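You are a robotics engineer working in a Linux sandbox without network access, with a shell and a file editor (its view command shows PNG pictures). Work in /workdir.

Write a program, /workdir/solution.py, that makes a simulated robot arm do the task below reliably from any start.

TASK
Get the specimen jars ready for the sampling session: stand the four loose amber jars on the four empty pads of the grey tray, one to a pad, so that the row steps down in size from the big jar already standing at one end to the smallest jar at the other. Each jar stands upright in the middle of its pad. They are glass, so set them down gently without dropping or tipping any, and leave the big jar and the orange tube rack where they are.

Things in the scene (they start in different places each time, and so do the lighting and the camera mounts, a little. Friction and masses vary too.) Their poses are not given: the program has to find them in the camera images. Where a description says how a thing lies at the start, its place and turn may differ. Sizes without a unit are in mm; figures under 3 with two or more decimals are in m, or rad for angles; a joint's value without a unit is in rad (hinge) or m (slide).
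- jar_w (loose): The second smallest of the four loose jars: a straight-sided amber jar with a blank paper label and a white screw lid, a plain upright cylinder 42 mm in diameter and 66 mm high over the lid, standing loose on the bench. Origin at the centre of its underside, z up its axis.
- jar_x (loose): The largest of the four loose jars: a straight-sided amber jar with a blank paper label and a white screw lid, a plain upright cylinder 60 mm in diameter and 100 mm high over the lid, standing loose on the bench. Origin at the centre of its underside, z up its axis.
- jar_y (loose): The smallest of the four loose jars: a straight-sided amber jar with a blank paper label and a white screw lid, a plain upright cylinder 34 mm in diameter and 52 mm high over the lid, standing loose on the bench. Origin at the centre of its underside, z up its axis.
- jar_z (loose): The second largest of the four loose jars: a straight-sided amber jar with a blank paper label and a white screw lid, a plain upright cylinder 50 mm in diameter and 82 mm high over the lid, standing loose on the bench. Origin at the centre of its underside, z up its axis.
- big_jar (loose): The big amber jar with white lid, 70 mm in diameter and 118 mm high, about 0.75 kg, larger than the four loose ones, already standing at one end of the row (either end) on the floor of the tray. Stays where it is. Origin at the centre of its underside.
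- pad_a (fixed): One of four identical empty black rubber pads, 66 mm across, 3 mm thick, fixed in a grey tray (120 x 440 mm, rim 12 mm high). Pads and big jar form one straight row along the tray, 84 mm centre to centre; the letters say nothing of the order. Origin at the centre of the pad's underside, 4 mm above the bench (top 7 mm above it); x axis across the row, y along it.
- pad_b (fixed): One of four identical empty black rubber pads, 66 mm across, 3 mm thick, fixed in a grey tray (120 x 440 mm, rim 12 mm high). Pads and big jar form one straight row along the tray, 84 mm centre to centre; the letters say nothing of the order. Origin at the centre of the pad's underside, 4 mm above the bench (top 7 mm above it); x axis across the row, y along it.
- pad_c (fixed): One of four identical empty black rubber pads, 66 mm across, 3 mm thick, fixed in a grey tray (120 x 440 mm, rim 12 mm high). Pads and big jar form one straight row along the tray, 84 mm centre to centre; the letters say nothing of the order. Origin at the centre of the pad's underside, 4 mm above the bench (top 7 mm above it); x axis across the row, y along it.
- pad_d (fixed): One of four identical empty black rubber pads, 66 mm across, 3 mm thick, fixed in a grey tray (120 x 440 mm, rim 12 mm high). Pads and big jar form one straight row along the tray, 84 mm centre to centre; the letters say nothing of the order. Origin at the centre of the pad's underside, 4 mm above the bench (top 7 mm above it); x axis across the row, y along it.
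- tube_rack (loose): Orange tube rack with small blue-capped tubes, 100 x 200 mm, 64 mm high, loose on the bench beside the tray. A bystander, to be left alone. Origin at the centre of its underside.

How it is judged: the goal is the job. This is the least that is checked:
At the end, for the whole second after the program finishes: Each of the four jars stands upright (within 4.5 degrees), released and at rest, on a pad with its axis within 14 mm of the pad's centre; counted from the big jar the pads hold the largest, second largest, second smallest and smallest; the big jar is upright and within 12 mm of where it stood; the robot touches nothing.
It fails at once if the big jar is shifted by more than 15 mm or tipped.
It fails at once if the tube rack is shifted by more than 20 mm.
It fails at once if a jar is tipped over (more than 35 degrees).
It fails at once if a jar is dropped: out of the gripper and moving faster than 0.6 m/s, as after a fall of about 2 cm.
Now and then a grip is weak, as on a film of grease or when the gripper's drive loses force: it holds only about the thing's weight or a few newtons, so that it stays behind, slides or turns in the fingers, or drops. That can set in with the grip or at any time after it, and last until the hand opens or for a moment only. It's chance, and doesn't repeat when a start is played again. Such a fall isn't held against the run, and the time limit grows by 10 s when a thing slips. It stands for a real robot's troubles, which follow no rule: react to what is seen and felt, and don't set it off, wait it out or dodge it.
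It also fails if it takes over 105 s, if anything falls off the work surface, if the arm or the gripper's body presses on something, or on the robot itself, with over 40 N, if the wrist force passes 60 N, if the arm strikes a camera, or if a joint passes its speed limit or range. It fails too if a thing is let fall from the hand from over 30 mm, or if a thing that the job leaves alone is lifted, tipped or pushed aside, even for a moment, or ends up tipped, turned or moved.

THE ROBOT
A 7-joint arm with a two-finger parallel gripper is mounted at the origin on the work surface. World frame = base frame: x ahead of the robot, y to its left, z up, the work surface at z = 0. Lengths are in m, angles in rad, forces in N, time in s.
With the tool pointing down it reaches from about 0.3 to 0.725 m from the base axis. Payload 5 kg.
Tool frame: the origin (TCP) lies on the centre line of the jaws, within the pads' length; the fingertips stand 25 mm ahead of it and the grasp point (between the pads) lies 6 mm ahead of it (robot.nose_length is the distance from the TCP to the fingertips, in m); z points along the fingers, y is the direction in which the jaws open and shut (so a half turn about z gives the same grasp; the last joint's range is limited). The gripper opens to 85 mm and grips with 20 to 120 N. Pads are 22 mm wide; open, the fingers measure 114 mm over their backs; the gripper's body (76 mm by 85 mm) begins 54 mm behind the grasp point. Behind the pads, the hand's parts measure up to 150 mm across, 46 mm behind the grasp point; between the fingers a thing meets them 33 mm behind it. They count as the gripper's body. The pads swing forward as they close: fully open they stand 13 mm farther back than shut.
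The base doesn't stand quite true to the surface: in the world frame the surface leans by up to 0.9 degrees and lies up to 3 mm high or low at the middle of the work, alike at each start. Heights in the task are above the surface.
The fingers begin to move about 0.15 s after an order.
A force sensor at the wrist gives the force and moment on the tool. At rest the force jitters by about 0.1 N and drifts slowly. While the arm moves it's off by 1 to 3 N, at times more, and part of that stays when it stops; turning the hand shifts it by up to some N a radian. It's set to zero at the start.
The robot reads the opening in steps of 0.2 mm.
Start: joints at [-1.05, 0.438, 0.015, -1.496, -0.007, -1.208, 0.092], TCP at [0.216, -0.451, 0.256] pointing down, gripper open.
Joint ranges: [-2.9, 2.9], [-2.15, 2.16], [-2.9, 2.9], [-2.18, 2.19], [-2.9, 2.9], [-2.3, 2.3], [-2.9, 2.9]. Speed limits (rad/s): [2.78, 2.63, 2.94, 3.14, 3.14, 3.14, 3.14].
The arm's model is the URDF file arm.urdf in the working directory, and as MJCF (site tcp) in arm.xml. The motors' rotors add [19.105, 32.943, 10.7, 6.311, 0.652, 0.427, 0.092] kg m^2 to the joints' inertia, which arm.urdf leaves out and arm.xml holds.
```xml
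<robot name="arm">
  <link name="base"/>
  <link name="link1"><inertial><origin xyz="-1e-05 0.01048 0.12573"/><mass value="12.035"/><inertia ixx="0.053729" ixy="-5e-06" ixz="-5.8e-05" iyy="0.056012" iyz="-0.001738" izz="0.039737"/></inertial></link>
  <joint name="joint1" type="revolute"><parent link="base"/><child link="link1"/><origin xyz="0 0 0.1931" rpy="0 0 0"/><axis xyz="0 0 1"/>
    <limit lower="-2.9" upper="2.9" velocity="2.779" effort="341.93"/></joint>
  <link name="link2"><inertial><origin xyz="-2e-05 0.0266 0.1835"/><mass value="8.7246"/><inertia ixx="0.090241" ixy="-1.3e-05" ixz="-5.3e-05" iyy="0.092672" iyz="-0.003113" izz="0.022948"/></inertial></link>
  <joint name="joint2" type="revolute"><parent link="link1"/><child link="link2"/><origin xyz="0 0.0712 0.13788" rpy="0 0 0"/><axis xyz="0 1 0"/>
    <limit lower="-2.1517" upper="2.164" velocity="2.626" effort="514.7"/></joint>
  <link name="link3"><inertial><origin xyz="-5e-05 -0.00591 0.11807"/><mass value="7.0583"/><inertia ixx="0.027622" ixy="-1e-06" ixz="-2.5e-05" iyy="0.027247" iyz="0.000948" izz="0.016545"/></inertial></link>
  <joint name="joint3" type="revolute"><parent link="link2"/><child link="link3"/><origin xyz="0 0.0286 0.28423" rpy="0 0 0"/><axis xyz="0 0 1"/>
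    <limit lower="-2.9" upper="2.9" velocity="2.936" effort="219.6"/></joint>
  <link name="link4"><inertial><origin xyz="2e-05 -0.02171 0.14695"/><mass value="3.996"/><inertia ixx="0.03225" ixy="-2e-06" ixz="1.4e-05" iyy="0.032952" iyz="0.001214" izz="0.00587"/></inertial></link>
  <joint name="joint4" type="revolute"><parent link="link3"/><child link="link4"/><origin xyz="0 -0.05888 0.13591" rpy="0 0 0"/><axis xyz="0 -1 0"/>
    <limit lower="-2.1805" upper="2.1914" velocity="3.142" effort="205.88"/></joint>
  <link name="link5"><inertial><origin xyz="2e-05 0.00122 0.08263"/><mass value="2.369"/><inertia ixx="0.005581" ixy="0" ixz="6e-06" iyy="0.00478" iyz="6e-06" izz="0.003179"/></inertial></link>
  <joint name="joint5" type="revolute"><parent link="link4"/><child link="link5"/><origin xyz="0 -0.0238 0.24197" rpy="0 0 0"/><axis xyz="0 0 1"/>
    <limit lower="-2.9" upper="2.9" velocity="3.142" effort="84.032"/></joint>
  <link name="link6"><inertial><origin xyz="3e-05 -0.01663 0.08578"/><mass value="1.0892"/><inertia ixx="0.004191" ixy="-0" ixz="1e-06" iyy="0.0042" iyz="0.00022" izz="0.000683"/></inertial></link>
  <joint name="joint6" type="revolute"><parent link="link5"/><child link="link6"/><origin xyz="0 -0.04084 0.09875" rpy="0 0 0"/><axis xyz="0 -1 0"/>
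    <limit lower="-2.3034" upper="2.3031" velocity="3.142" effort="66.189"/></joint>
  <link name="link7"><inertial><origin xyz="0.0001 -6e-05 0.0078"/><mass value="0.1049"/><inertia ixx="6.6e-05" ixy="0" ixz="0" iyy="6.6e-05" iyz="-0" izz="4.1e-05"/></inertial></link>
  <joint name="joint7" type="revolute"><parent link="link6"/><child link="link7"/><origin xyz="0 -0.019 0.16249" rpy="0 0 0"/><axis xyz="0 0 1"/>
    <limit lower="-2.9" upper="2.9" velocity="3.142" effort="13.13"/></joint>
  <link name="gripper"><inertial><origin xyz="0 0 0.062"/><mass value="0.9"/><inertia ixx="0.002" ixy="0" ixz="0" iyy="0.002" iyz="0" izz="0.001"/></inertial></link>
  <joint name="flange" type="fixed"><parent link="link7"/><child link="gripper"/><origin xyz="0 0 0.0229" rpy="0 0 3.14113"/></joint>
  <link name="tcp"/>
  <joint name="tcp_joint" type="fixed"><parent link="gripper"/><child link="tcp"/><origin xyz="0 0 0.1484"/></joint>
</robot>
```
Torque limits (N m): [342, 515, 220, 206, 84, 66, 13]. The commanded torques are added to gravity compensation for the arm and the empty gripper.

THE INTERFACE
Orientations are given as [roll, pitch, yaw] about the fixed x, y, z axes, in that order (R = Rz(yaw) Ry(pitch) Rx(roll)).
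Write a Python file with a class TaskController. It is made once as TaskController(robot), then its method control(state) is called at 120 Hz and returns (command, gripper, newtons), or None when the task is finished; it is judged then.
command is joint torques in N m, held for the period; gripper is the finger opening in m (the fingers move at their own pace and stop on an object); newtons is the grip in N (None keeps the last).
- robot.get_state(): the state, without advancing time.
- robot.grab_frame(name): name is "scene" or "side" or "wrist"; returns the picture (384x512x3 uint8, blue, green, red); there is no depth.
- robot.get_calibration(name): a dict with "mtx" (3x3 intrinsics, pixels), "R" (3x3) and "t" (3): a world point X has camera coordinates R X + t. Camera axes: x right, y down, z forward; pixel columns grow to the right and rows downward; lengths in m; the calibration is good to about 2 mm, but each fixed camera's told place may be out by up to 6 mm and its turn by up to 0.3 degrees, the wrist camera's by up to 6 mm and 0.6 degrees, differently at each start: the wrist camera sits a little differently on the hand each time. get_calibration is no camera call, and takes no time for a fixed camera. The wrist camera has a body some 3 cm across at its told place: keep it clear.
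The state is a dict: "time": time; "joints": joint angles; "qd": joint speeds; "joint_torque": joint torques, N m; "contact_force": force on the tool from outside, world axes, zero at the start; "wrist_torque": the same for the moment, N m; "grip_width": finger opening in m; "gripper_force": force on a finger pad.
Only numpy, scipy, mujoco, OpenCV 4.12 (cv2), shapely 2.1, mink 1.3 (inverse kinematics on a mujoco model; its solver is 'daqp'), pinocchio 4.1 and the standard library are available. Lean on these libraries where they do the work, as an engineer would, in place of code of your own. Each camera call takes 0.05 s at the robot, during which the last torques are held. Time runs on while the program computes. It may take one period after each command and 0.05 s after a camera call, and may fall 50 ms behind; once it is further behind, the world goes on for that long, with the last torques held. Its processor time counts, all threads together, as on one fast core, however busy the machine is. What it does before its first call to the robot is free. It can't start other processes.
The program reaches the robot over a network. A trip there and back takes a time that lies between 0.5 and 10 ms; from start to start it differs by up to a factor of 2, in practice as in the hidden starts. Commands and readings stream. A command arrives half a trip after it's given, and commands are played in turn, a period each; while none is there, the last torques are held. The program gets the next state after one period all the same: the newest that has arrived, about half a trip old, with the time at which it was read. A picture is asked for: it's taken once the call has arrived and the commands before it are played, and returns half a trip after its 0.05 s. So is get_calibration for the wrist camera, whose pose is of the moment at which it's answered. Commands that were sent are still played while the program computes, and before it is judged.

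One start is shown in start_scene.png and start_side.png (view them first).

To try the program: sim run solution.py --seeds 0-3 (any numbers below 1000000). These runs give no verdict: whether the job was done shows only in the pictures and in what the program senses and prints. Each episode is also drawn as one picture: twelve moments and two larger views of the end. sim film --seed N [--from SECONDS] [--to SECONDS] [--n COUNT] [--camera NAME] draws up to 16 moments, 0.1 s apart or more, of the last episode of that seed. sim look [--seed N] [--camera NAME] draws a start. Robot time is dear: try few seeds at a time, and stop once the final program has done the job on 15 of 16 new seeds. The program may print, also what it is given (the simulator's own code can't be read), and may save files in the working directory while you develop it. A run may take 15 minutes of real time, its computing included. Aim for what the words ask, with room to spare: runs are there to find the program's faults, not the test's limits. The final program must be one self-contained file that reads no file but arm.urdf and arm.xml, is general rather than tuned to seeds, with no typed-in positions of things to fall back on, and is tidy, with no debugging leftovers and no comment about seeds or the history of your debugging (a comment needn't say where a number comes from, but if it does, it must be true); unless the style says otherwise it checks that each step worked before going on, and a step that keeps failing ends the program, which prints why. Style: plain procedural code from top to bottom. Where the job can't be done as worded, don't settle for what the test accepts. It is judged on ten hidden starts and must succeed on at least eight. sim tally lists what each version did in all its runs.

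View /workdir/start_scene.png

View /workdir/start_side.png

```bash
cd /workdir; ls -la; cat arm.xml; sim --help; nproc; which python python3; python3 -c "import matplotlib"
```

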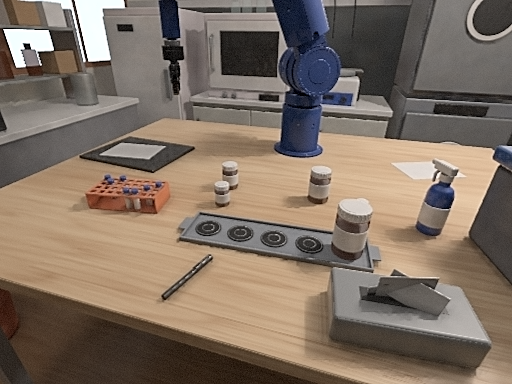

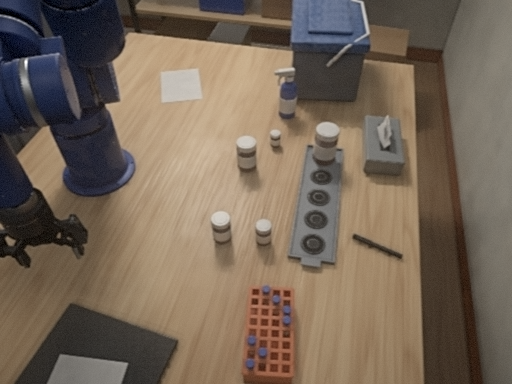

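```text
total 584
drwxr-xr-x  3 agent agent   4096 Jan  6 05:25 .
drwxr-xr-x 23 root  root    4096 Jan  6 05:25 ..
-rw-r--r--  1 agent agent   3484 Jan  1  1970 arm.urdf
-rw-r--r--  1 agent agent   2420 Jan  1  1970 arm.xml
drwxr-xr-x  2 agent agent   4096 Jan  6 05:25 pics
-rw-r--r--  1 agent agent 300984 Jan  1  1970 start_scene.png
-rw-r--r--  1 agent agent 273008 Jan  1  1970 start_side.png
<mujoco model="arm">
  <compiler angle="radian" eulerseq="XYZ"/>
  <worldbody>
    <body name="link1" pos="0 0 0.1931" euler="0 0 0">
      <joint name="joint1" axis="0 0 1" range="-2.9 2.9" armature="19.1"/>
      <inertial pos="-1e-05 0.01048 0.12573" mass="12.035" fullinertia="0.053729 0.056012 0.039737 -5e-06 -5.8e-05 -0.001738"/>
      <body name="link2" pos="0 0.0712 0.13788" euler="0 0 0">
        <joint name="joint2" axis="0 1 0" range="-2.1517 2.164" armature="32.9"/>
        <inertial pos="-2e-05 0.0266 0.1835" mass="8.7246" fullinertia="0.090241 0.092672 0.022948 -1.3e-05 -5.3e-05 -0.003113"/>
        <body name="link3" pos="0 0.0286 0.28423" euler="0 0 0">
          <joint name="joint3" axis="0 0 1" range="-2.9 2.9" armature="10.7"/>
          <inertial pos="-5e-05 -0.00591 0.11807" mass="7.0583" fullinertia="0.027622 0.027247 0.016545 -1e-06 -2.5e-05 0.000948"/>
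          <body name="link4" pos="0 -0.05888 0.13591" euler="0 0 0">
            <joint name="joint4" axis="0 -1 0" range="-2.1805 2.1914" armature="6.31"/>
            <inertial pos="2e-05 -0.02171 0.14695" mass="3.996" fullinertia="0.03225 0.032952 0.00587 -2e-06 1.4e-05 0.001214"/>
            <body name="link5" pos="0 -0.0238 0.24197" euler="0 0 0">
              <joint name="joint5" axis="0 0 1" range="-2.9 2.9" armature="0.652"/>
              <inertial pos="2e-05 0.00122 0.08263" mass="2.369" fullinertia="0.005581 0.00478 0.003179 0 6e-06 6e-06"/>
              <body name="link6" pos="0 -0.04084 0.09875" euler="0 0 0">
                <joint name="joint6" axis="0 -1 0" range="-2.3034 2.3031" armature="0.427"/>
                <inertial pos="3e-05 -0.01663 0.08578" mass="1.0892" fullinertia="0.004191 0.0042 0.000683 -0 1e-06 0.00022"/>
                <body name="link7" pos="0 -0.019 0.16249" euler="0 0 0">
                  <joint name="joint7" axis="0 0 1" range="-2.9 2.9" armature="0.0923"/>
                  <inertial pos="0.0001 -6e-05 0.0078" mass="0.1049" fullinertia="6.6e-05 6.6e-05 4.1e-05 0 0 -0"/>
                  <body name="gripper" pos="0 0 0.0229" euler="0 0 3.14113">
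                    <inertial pos="0 0 0.062" mass="0.9" diaginertia="0.002 0.002 0.001"/>
                    <site name="tcp" pos="0 0 0.1484"/>
                  </body>
                </body>
              </body>
            </body>
          </body>
        </body>
      </body>
    </body>
  </worldbody>
</mujoco>usage: sim [-h] {run,look,film,tally} ...

positional arguments:
  {run,look,film,tally}

options:
  -h, --help            show this help message and exit
4
/bin/python
/bin/python3
Traceback (most recent call last):
  File "<string>", line 1, in <module>
    import matplotlib
ModuleNotFoundError: No module named 'matplotlib'
```

```bash
cd /workdir; sim run --help; sim look --help; sim film --help; for s in 1 2 3 4 5 6; do sim look --seed $s; done; ls pics
```

```text
usage: sim run [-h] [--seeds SEEDS] [--film] program

positional arguments:
  program

options:
  -h, --help     show this help message and exit
  --seeds SEEDS
  --film
usage: sim look [-h] [--seed SEED] [--camera CAMERA]

options:
  -h, --help       show this help message and exit
  --seed SEED
  --camera CAMERA
usage: sim film [-h] [--seed SEED] [--from START] [--to STOP] [--n N]
                [--camera CAMERA]

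options:
  -h, --help       show this help message and exit
  --seed SEED
  --from START
  --to STOP
  --n N
  --camera CAMERA
picture: /workdir/pics/look_1.png
picture: /workdir/pics/look_2.png
picture: /workdir/pics/look_3.png
picture: /workdir/pics/look_4.png
picture: /workdir/pics/look_5.png
picture: /workdir/pics/look_6.png
look_1.png
look_2.png
look_3.png
look_4.png
look_5.png
look_6.png
```

```bash
cd /workdir; python3 -c "
import cv2,numpy as np
ims=[cv2.imread(f'pics/look_{i}.png') for i in range(1,7)]
print(ims[0].shape)
cv2.imwrite('pics/m.png',np.vstack([np.hstack(ims[i:i+2]) for i in (0,2,4)]))"
```

View /workdir/pics/m.png

```text
(384, 512, 3)
```

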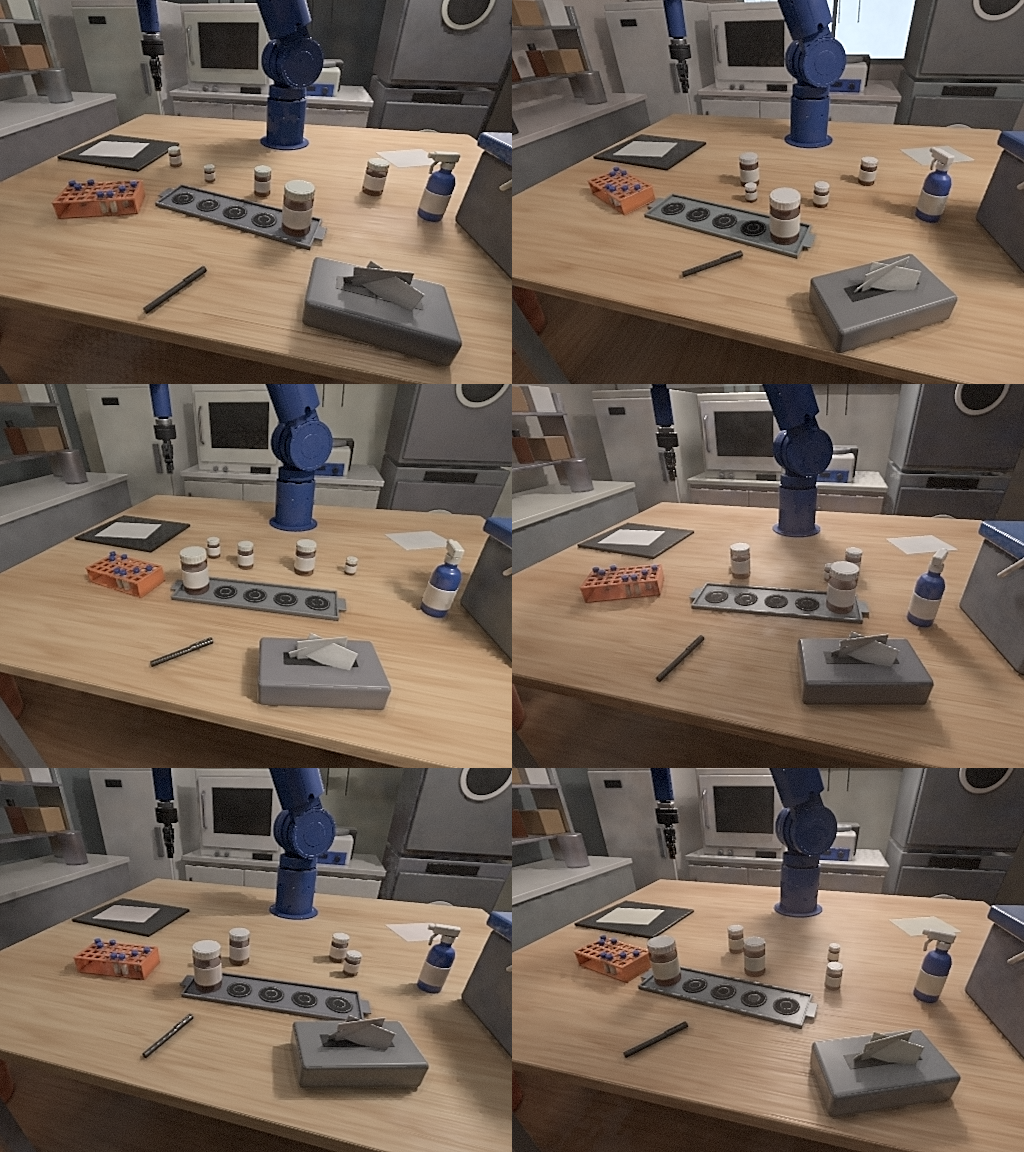

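```bash
cd /workdir; mkdir -p d; for s in 1 2 3 4 5 6; do sim look --seed $s --camera side;  done; sim look --seed 1 --camera wrist; ls pics
```

```text
picture: /workdir/pics/look_7.png
picture: /workdir/pics/look_8.png
picture: /workdir/pics/look_9.png
picture: /workdir/pics/look_10.png
picture: /workdir/pics/look_11.png
picture: /workdir/pics/look_12.png
picture: /workdir/pics/look_13.png
look_1.png
look_10.png
look_11.png
look_12.png
look_13.png
look_2.png
look_3.png
look_4.png
look_5.png
look_6.png
look_7.png
look_8.png
look_9.png
m.png
```

```bash
cd /workdir; python3 -c "
import cv2,numpy as np
ims=[cv2.imread(f'pics/look_{i}.png') for i in range(7,14)]
ims.append(ims[-1]*0)
cv2.imwrite('pics/m.png',np.vstack([np.hstack(ims[i:i+2]) for i in (0,2,4,6)]))"
```

View /workdir/pics/m.png

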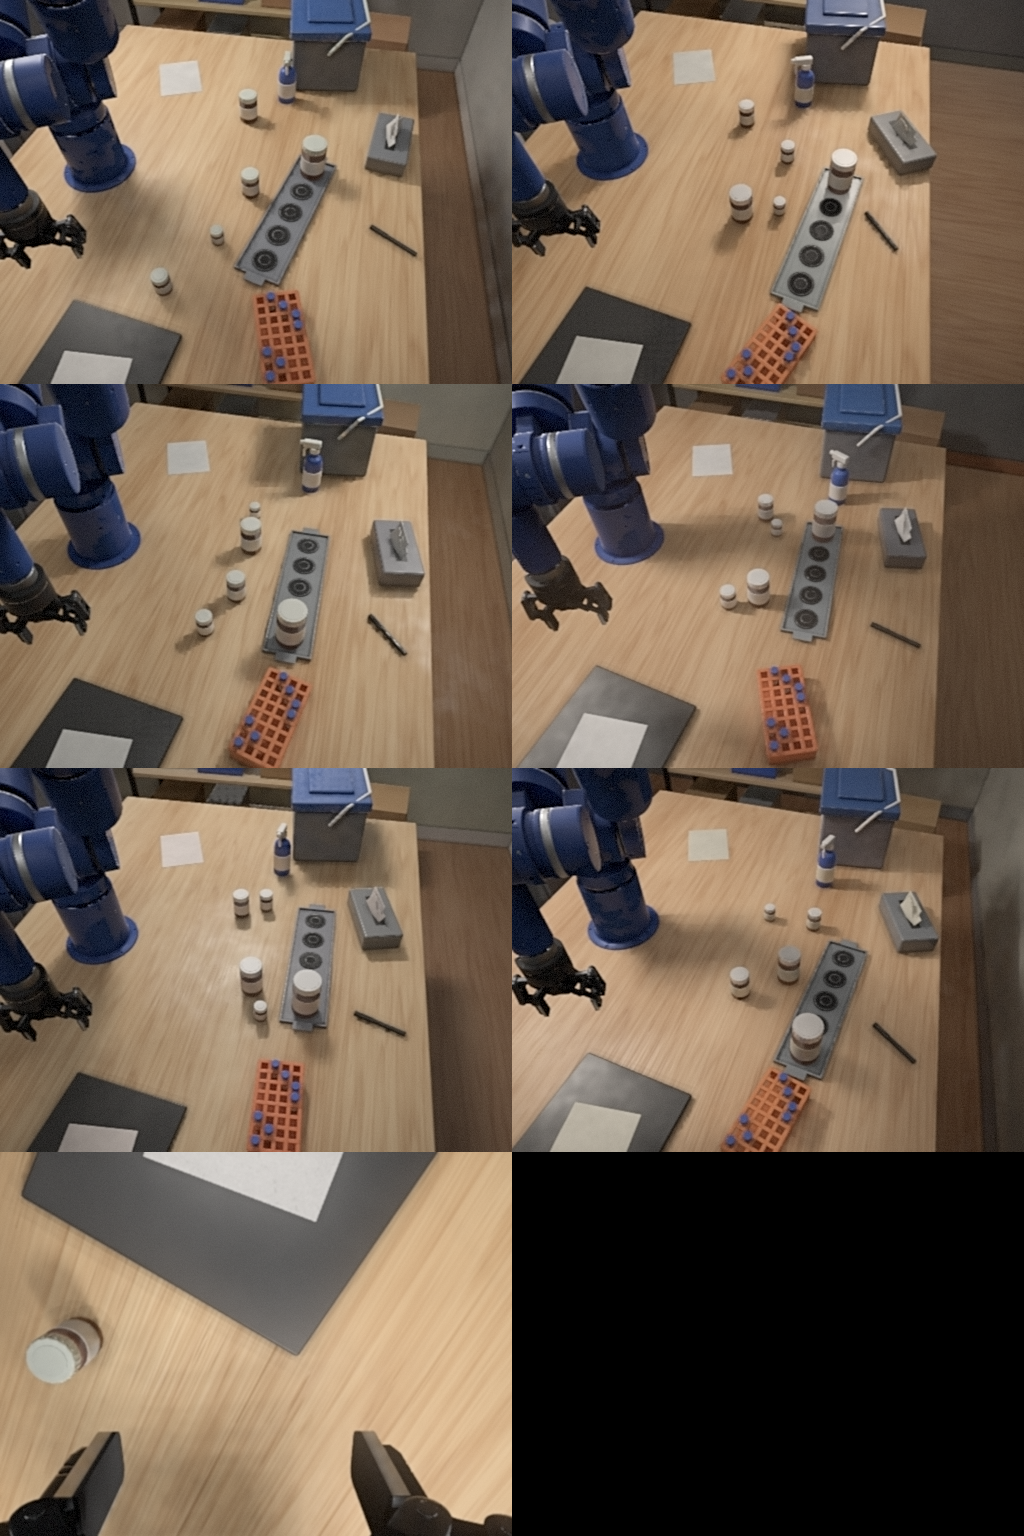

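```bash
cd /workdir; cat > probe.py <<'E'
import numpy as np, mujoco
np.set_printoptions(precision=4,suppress=True)
class TaskController:
    def __init__(s,robot):
        s.r=robot
    def control(s,st):
        print(st, s.r.nose_length, [a for a in dir(s.r) if a[0]!='_'])
        m=mujoco.MjModel.from_xml_path('arm.xml');d=mujoco.MjData(m);d.qpos[:]=st['joints'];mujoco.mj_forward(m,d)
        p=d.site_xpos[0];R=d.site_xmat[0].reshape(3,3);print(p,R)
        for n in ('scene','side','wrist'):
            c=s.r.get_calibration(n);print(n,c); C=-np.array(c['R']).T@c['t'];print('C',C)
        print('mount',R.T@(C-p),R.T@np.array(c['R']).T)
        return None
E
sim run probe.py --seeds 1
```

```text
seed 1: ran (1.31 s)
  peaks (forces smoothed over 0.04 s; joint_speed as a share of its limit): {'wrist_N': 0.02, 'joint_speed': 0.0}
  printed:
    {'time': 0.0, 'joints': array([-1.0497,  0.4381,  0.0151, -1.4968, -0.0067, -1.208 ,  0.0917]), 'qd': array([-0.0012, -0.0001,  0.0015,  0.0012,  0.0008,  0.0011,  0.0006]), 'joint_torque': array([  0.5869, -52.1386,  -3.132 ,  18.9559,  -1.0579,   0.0068,
             0.0057]), 'contact_force': array([0., 0., 0.]), 'wrist_torque': array([ 0.0035, -0.008 ,  0.0024]), 'gripper_force': 0.0, 'grip_width': 0.08547} 0.025 ['IKError', 'get_calibration', 'get_state', 'grab_frame', 'nose_length']
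    [ 0.2155 -0.4508  0.2558] [[ 0.4313 -0.9022 -0.0006]
     [-0.9022 -0.4313  0.0012]
     [-0.0013 -0.     -1.    ]]
    scene {'mtx': array([[287.8231,   0.    , 251.8484],
           [  0.    , 287.8231, 187.7487],
           [  0.    ,   0.    ,   1.    ]]), 'R': array([[-0.2079,  0.9781,  0.007 ],
           [ 0.4601,  0.1041, -0.8818],
           [-0.8632, -0.1801, -0.4717]]), 't': array([ 0.1426, -0.2073,  1.2756])}
    C [1.2261 0.1118 0.4178]
    side {'mtx': array([[418.4102,   0.    , 259.9274],
           [  0.    , 418.4102, 194.4903],
           [  0.    ,   0.    ,   1.    ]]), 'R': array([[ 0.9765,  0.2134, -0.0314],
           [ 0.1414, -0.7433, -0.6539],
           [-0.1629,  0.634 , -0.756 ]]), 't': array([-0.4913, -0.0866,  1.2869])}
    C [ 0.7015 -0.7754  0.9008]
    wrist {'mtx': array([[400.2905,   0.    , 250.9651],
           [  0.    , 400.2905, 191.8426],
           [  0.    ,   0.    ,   1.    ]]), 'R': array([[-0.9019, -0.4319, -0.0006],
           [-0.4081,  0.8517,  0.3287],
           [-0.1414,  0.2967, -0.9444]]), 't': array([-0.0021,  0.43  ,  0.544 ])}
    C [ 0.2505 -0.5285  0.3724]
    mount [ 0.0851  0.0019 -0.1168] [[ 0.0007 -0.9449 -0.3275]
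     [ 1.      0.0009 -0.0004]
     [ 0.0006 -0.3275  0.9449]]
1 run
```

```bash
cd /workdir; cat > base.py <<'E'
import numpy as np, mujoco, mink, cv2, pickle, time
from types import SimpleNamespace
from scipy.spatial.transform import Rotation
DT=1/120
OMEGA=np.array([22,22,22,24,30,30,35.])
def make_arm(robot):
    model=mujoco.MjModel.from_xml_path('arm.xml'); model.opt.gravity[:]=0
    a=SimpleNamespace(robot=robot,model=model,data=mujoco.MjData(model),ref=mink.Configuration(model),
      hand=mink.FrameTask('tcp','site',1.0,0.5),posture=mink.PostureTask(model,cost=[0,0,0.02,0,0,0,0]),limits=[mink.ConfigurationLimit(model)],
      qd=np.zeros(7),integral=np.zeros(7),opening=0.085,newtons=40,state=None,log=[])
    a.posture.set_target(np.zeros(7))
    return a
def down(yaw): return Rotation.from_euler('xyz',[np.pi,0,yaw]).as_matrix()
def tcp(a):
    a.data.qpos[:]=a.state['joints'];mujoco.mj_kinematics(a.model,a.data)
    return a.data.site_xpos[0].copy(),a.data.site_xmat[0].reshape(3,3).copy()
def tick(a,pos,yaw):
    a.pos,a.yaw=pos,yaw
    a.hand.set_target(mink.SE3.from_rotation_and_translation(mink.SO3.from_matrix(down(yaw)),pos))
    q0=a.ref.q
    qd=mink.solve_ik(a.ref,[a.hand,a.posture],DT,'daqp',damping=1e-6,limits=a.limits)
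    a.ref.integrate_inplace(qd,DT)
    qdd=(qd-a.qd)/DT; a.qd=qd
    e=q0-a.state['joints']
    a.integral+=e*DT*5
    d=a.data;d.qpos[:]=a.state['joints'];d.qvel[:]=qd
    d.qacc[:]=qdd+OMEGA**2*(e+a.integral)+1.6*OMEGA*(qd-qdd*DT-a.state['qd'])
    mujoco.mj_inverse(a.model,d)
    tau=d.qfrc_inverse.copy()
    s=a.state
    a.log.append(np.r_[s['time'],q0,s['joints'],qd,s['qd'],tau,s['contact_force'],pos,tcp(a)[0],s['grip_width'],s['gripper_force']])
    yield tau,a.opening,a.newtons
def move(a,pos,yaw,T):
    p0,y0=a.pos,a.yaw;n=int(T/DT)
    for i in range(1,n+1):
        u=i/n;s=u**3*(10-15*u+6*u*u)
        yield from tick(a,p0+s*(np.array(pos)-p0),y0+s*(yaw-y0))
def task(a):
    a.ref.update(a.state['joints']);p,R=tcp(a);a.pos=p;a.yaw=np.arctan2(R[1,0],R[0,0]);a.posture.gain=0.02
    out=[]
    for n in ('scene','side'):
        out.append((n,a.robot.grab_frame(n),a.robot.get_calibration(n),tcp(a)))
    for pos,yaw,T in [((0.48,-0.2,0.36),0,1.6),((0.52,0.0,0.36),0,1),((0.48,0.2,0.36),0,1),((0.52,0.05,0.30),1.57,1.6),((0.52,-0.05,0.30),-1.57,2.6),((0.45,0,0.3),-2.6,1.3)]:
        yield from move(a,pos,yaw,T)
        yield from move(a,pos,yaw,0.25)
        out.append(('wrist',a.robot.grab_frame('wrist'),a.robot.get_calibration('wrist'),tcp(a)))
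    pickle.dump((out,np.array(a.log)),open('d/s%d.pkl'%(time.time_ns()//10**6%10**9),'wb'))
class TaskController:
    def __init__(s,robot):
        s.a=make_arm(robot);s.g=task(s.a)
    def control(s,st):
        s.a.state=st
        return next(s.g,None)
E
time sim run base.py --seeds 1; ls d
```

```text
seed 1: ran (12.4 s)
  peaks (forces smoothed over 0.04 s; joint_speed as a share of its limit): {'wrist_N': 4.92, 'joint_speed': 0.7}
seed 1 drawn, picture: /workdir/pics/film_2_1.png
1 run
s213365317.pkl

real	0m12.640s
user	0m0.030s
sys	0m0.004s
```

```bash
cd /workdir; cat > show.py <<'E'
import pickle,sys,cv2,numpy as np
np.set_printoptions(precision=3,suppress=True,linewidth=200)
out,L=pickle.load(open(sys.argv[1],'rb'))
ims=[o[1] for o in out[2:]]
cv2.imwrite('pics/m.png',np.vstack([np.hstack(ims[i:i+2]) for i in range(0,6,2)]))
for r in L[::30]: print('%.2f'%r[0],(r[1:8]-r[8:15])*1e3,(r[39:42]-r[42:45])*1e3,r[36:39],r[29:36])
print(np.sort(np.diff(L[:,0]))[-10:], L[-1,8:15])
E
python3 show.py d/s*.pkl
```

View /workdir/pics/m.png

```text
0.00 [0. 0. 0. 0. 0. 0. 0.] [0. 0. 0.] [0. 0. 0.] [  85.465 -465.096  -50.184 -137.786    0.343   10.782   -0.001]
0.36 [ 1.471 -1.936 -1.524 -2.728  3.052 -3.46  -4.986] [0.254 3.286 0.293] [-0.577 -0.651 -0.123] [ 56.296 -67.712 -13.914 -17.638   3.963  -3.393  -1.003]
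0.61 [ 0.714 -0.303 -0.129 -0.293  1.177 -3.985 -1.258] [1.543 3.375 0.748] [-0.476  0.433 -0.694] [ 64.976 -44.864 -13.93   -7.085   4.5    -5.474  -1.02 ]
0.86 [ 0.187  0.443 -0.066  4.405  0.298 -1.396 -0.394] [3.715 1.654 2.233] [-0.549  0.428 -0.937] [ 39.642  -6.773 -15.099  23.868   4.393  -5.651  -1.023]
1.11 [-0.309  3.421 -0.113  0.99   0.002 -0.403 -0.023] [ 2.36   1.856 -0.435] [-0.133  1.441 -0.209] [  6.684  64.714 -17.436  17.872   4.24   -5.473  -0.975]
1.36 [-0.657  0.28  -0.001 -0.328  0.144  0.28   0.345] [1.04  0.874 0.206] [1.407 1.602 0.464] [ -7.669  26.612 -18.042   5.912   4.216  -5.058  -0.86 ]
1.61 [-0.436 -0.191  0.041 -0.429  0.329  0.457  0.467] [ 0.084  0.037 -0.017] [ 0.566  1.823 -0.351] [  4.316  25.032 -16.938   6.474   4.615  -4.856  -0.799]
1.86 [-0.02  -0.027  0.02  -0.1    0.516  0.328  0.213] [ 0.122  0.14  -0.052] [ 0.476  1.159 -0.034] [ 19.198  37.169 -15.695  12.338   5.203  -4.83   -0.831]
2.17 [ 0.717 -2.614  0.068 -4.021 -1.052  1.693 10.435] [-0.656  1.162  0.044] [1.068 0.66  0.012] [ 70.233 -79.382 -13.889 -24.067   4.618  -3.804   1.618]
2.42 [ 0.491 -1.126 -0.036 -1.801 -1.042 11.713  4.6  ] [3.768 2.181 0.006] [ 0.259  0.018 -0.094] [ 54.443 -19.916 -14.416  -7.521   3.559   4.602   1.218]
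2.67 [-0.451  3.743 -0.054  5.537 -1.081  2.942  0.362] [3.548 1.917 0.037] [0.746 1.7   0.798] [ -7.454  62.998 -16.722  19.544   2.2     4.389   0.907]
2.92 [-0.637  0.619 -0.088  0.997 -1.072 -6.124 -0.888] [-1.572 -0.486  0.082] [0.298 1.951 0.138] [-12.499  24.942 -18.636   8.5     1.222  -0.36    0.729]
3.17 [-0.192  0.024 -0.136  0.181 -1.017 -6.609 -0.688] [-2.116 -0.677  0.111] [0.401 1.151 0.03 ] [ 15.795  36.03  -18.848  12.957   0.63   -3.949   0.755]
3.48 [ 0.88  -2.595  0.496 -3.897 -0.979 -2.492  1.052] [-2.367  1.006  0.044] [ 0.782  0.093 -0.241] [ 70.969 -78.217 -12.51  -25.353   0.351  -4.489   1.14 ]
3.73 [ 0.489 -1.105  0.555 -1.762 -0.988  7.95   1.019] [ 1.44   3.501 -0.018] [ 0.703  0.768 -0.374] [ 54.267 -20.215  -9.265  -7.721  -0.515   1.205   1.217]
3.98 [-0.475  3.688  0.559  5.478 -1.051  6.045 -0.277] [3.445 3.801 0.001] [-0.44   2.321 -0.408] [-6.791 64.995 -7.227 19.236 -1.89   3.862  0.911]
4.23 [-0.669  0.612  0.537  0.927 -1.068 -3.007 -0.973] [-0.414 -0.312  0.029] [ 0.508  1.606 -0.059] [-13.237  22.347  -5.21    8.74   -2.804   0.93    0.737]
4.48 [-0.23   0.028  0.536  0.128 -1.01  -3.458 -0.741] [-0.833 -0.668  0.055] [0.311 1.151 0.078] [15.866 38.815  0.067 12.15  -3.337 -0.893  0.751]
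4.80 [ -2.174  -0.256   0.482  -1.762  -1.021  -2.028 -12.275] [-0.564 -1.896 -0.508] [0.324 1.845 0.104] [-39.068  27.283   0.516  -7.117  -4.477  -1.564  -1.649]
5.05 [-1.208 -3.147  0.504 -2.983 -1.028 11.605 -5.252] [ 3.026 -0.307  0.287] [-0.548  1.508 -0.065] [-35.475 -45.166   3.771 -16.232  -5.344   5.401  -1.713]
5.30 [-0.316 -0.527  0.618 -0.323  0.686  2.203 -2.259] [ 0.871 -0.791 -0.465] [-0.112  1.28   0.367] [-31.79  -29.023   8.79  -13.367  -4.236   5.242  -1.799]
5.55 [ 0.065  3.212  0.781  0.428  0.647  0.105 -0.234] [ 0.478 -0.745 -2.159] [0.531 1.581 0.655] [-20.458  50.126  15.867 -11.176  -3.451   5.118  -1.504]
5.80 [ 0.222  0.48   0.525  0.195  0.614 -0.129  1.532] [ 0.227 -0.373 -0.631] [-0.333  1.894 -0.303] [ -8.958  34.208  15.604 -10.753  -2.908   5.014  -0.992]
6.05 [ 0.257 -0.017 -0.243  0.06   0.653 -0.13   2.155] [-0.015 -0.052 -0.102] [-0.462  1.58   0.226] [ -6.504  32.282  15.177 -12.004  -2.305   4.912  -0.668]
6.30 [ 0.143 -0.006 -0.362  0.013  0.717 -0.06   1.249] [-0.086  0.121 -0.011] [-0.851  2.004 -0.078] [-15.829  38.765  12.214 -12.573  -1.797   4.992  -0.771]
6.62 [ 0.167  0.016 -0.456  0.063  0.735 -0.039  1.426] [-0.067  0.094 -0.002] [-1.074  1.993  0.042] [-15.295  36.762   9.175 -12.087  -1.179   4.971  -0.471]
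6.87 [-0.167 -0.256 -0.549 -0.356  0.772  0.098  8.131] [-0.172 -0.233  0.005] [-0.533  2.472 -0.172] [-20.455  28.229   5.309 -15.118  -0.643   4.976   1.19 ]
7.12 [-0.088 -1.365 -0.68  -0.028  0.842  0.738  2.699] [ 0.189 -0.337  0.694] [-1.265  3.014  0.403] [-23.742 -13.044  -0.367 -12.521  -0.09    5.507   1.452]
7.37 [-0.061 -1.56  -0.85  -0.137  0.937  0.445  1.586] [ 0.035 -0.568  0.763] [-0.875  1.833  0.506] [-23.474 -36.979  -6.627 -12.522   0.547   4.493   1.635]
7.62 [-0.025 -0.139 -1.063  0.019  1.006 -0.666  0.994] [-0.34  -0.793  0.087] [-0.474  1.665 -0.7  ] [-22.227 -37.441 -14.364 -12.767   1.382   4.876   1.698]
7.87 [ 0.028  0.017 -0.819  0.007  1.068 -0.287  0.328] [-0.213 -0.647 -0.017] [-0.13   1.337 -0.117] [-20.031 -37.962 -15.102 -12.343   2.215   4.715   1.642]
8.12 [ 0.006  0.782  0.033  1.163  1.135 -0.684 -0.365] [ 0.188 -0.157 -0.087] [0.524 0.87  0.307] [-18.805  -9.777 -15.408  -3.995   3.18    4.362   1.467]
8.37 [ 0.102  2.485  0.049  3.842  1.101 -1.655 -1.003] [ 0.922  0.019 -0.079] [-0.575  0.187  0.546] [-16.354  48.145 -14.904  17.187   4.063   3.627   1.208]
8.62 [ 0.059  0.495  0.174  0.794  1.069 -2.702 -1.383] [-0.583  0.199 -0.068] [-0.123  0.356 -0.433] [-16.646  36.076 -12.831  11.901   5.004   1.836   0.962]
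8.87 [ 0.056  0.017  0.339  0.12  -0.726 -3.365 -1.325] [-1.021 -0.131  0.05 ] [-0.674 -0.296  0.213] [-15.067  36.997  -9.993  11.95    4.317  -0.127   0.79 ]
9.12 [ 0.048 -0.007  0.5    0.039 -0.858 -3.503 -0.73 ] [-1.077 -0.002  0.033] [-0.331 -0.154  0.015] [-16.317  36.724  -6.603  12.488   3.677  -2.055   0.814]
9.37 [-0.076 -0.038  0.635  0.033 -0.9   -3.504 -0.552] [-1.066 -0.013  0.041] [-0.172 -0.171  0.076] [-18.838  37.053  -2.644  12.251   2.976  -4.004   0.769]
9.68 [ 2.472 -3.663  0.718 -5.517 -0.921 -0.635  1.479] [-2.356  1.525  0.074] [ 0.318 -0.893  0.119] [ 36.918 -77.646   3.51  -24.238   2.825  -3.822   1.363]
9.93 [ 0.898 -1.018  0.551 -1.769 -0.873 15.242  1.891] [ 3.813  0.96  -0.089] [-0.568 -0.033 -0.283] [ 25.492 -57.733   7.05  -18.324   1.943   5.656   1.624]
10.18 [ 0.062 -0.004  0.378 -0.122 -0.807  2.989  0.566] [ 0.188  0.586 -0.011] [-0.988  0.462  1.04 ] [ 20.956 -41.688   9.079 -12.988   1.265   5.031   1.377]
10.43 [-0.088  0.218  0.372  0.269 -0.834  0.301 -1.309] [-0.231  0.249  0.02 ] [-1.415  0.242  0.818] [ 12.541 -23.24   11.748  -9.078   0.545   5.014   0.869]
10.68 [-0.133  0.187  0.499  0.201 -0.883 -0.082 -1.736] [ 0.08  -0.065  0.011] [-1.72  -0.011  0.03 ] [ 13.508 -25.368  15.356 -10.036  -0.089   5.022   0.676]
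10.93 [-0.143  0.031  0.654  0.063 -0.922 -0.119 -1.195] [ 0.092 -0.064  0.032] [-1.478 -0.094 -0.075] [ 16.097 -36.132  19.786 -12.158  -0.825   4.991   0.699]
[0.008 0.008 0.008 0.008 0.067 0.075 0.075 0.075 0.075 0.117] [ 0.095  0.295 -0.    -1.572  0.001 -1.275  2.697]
```

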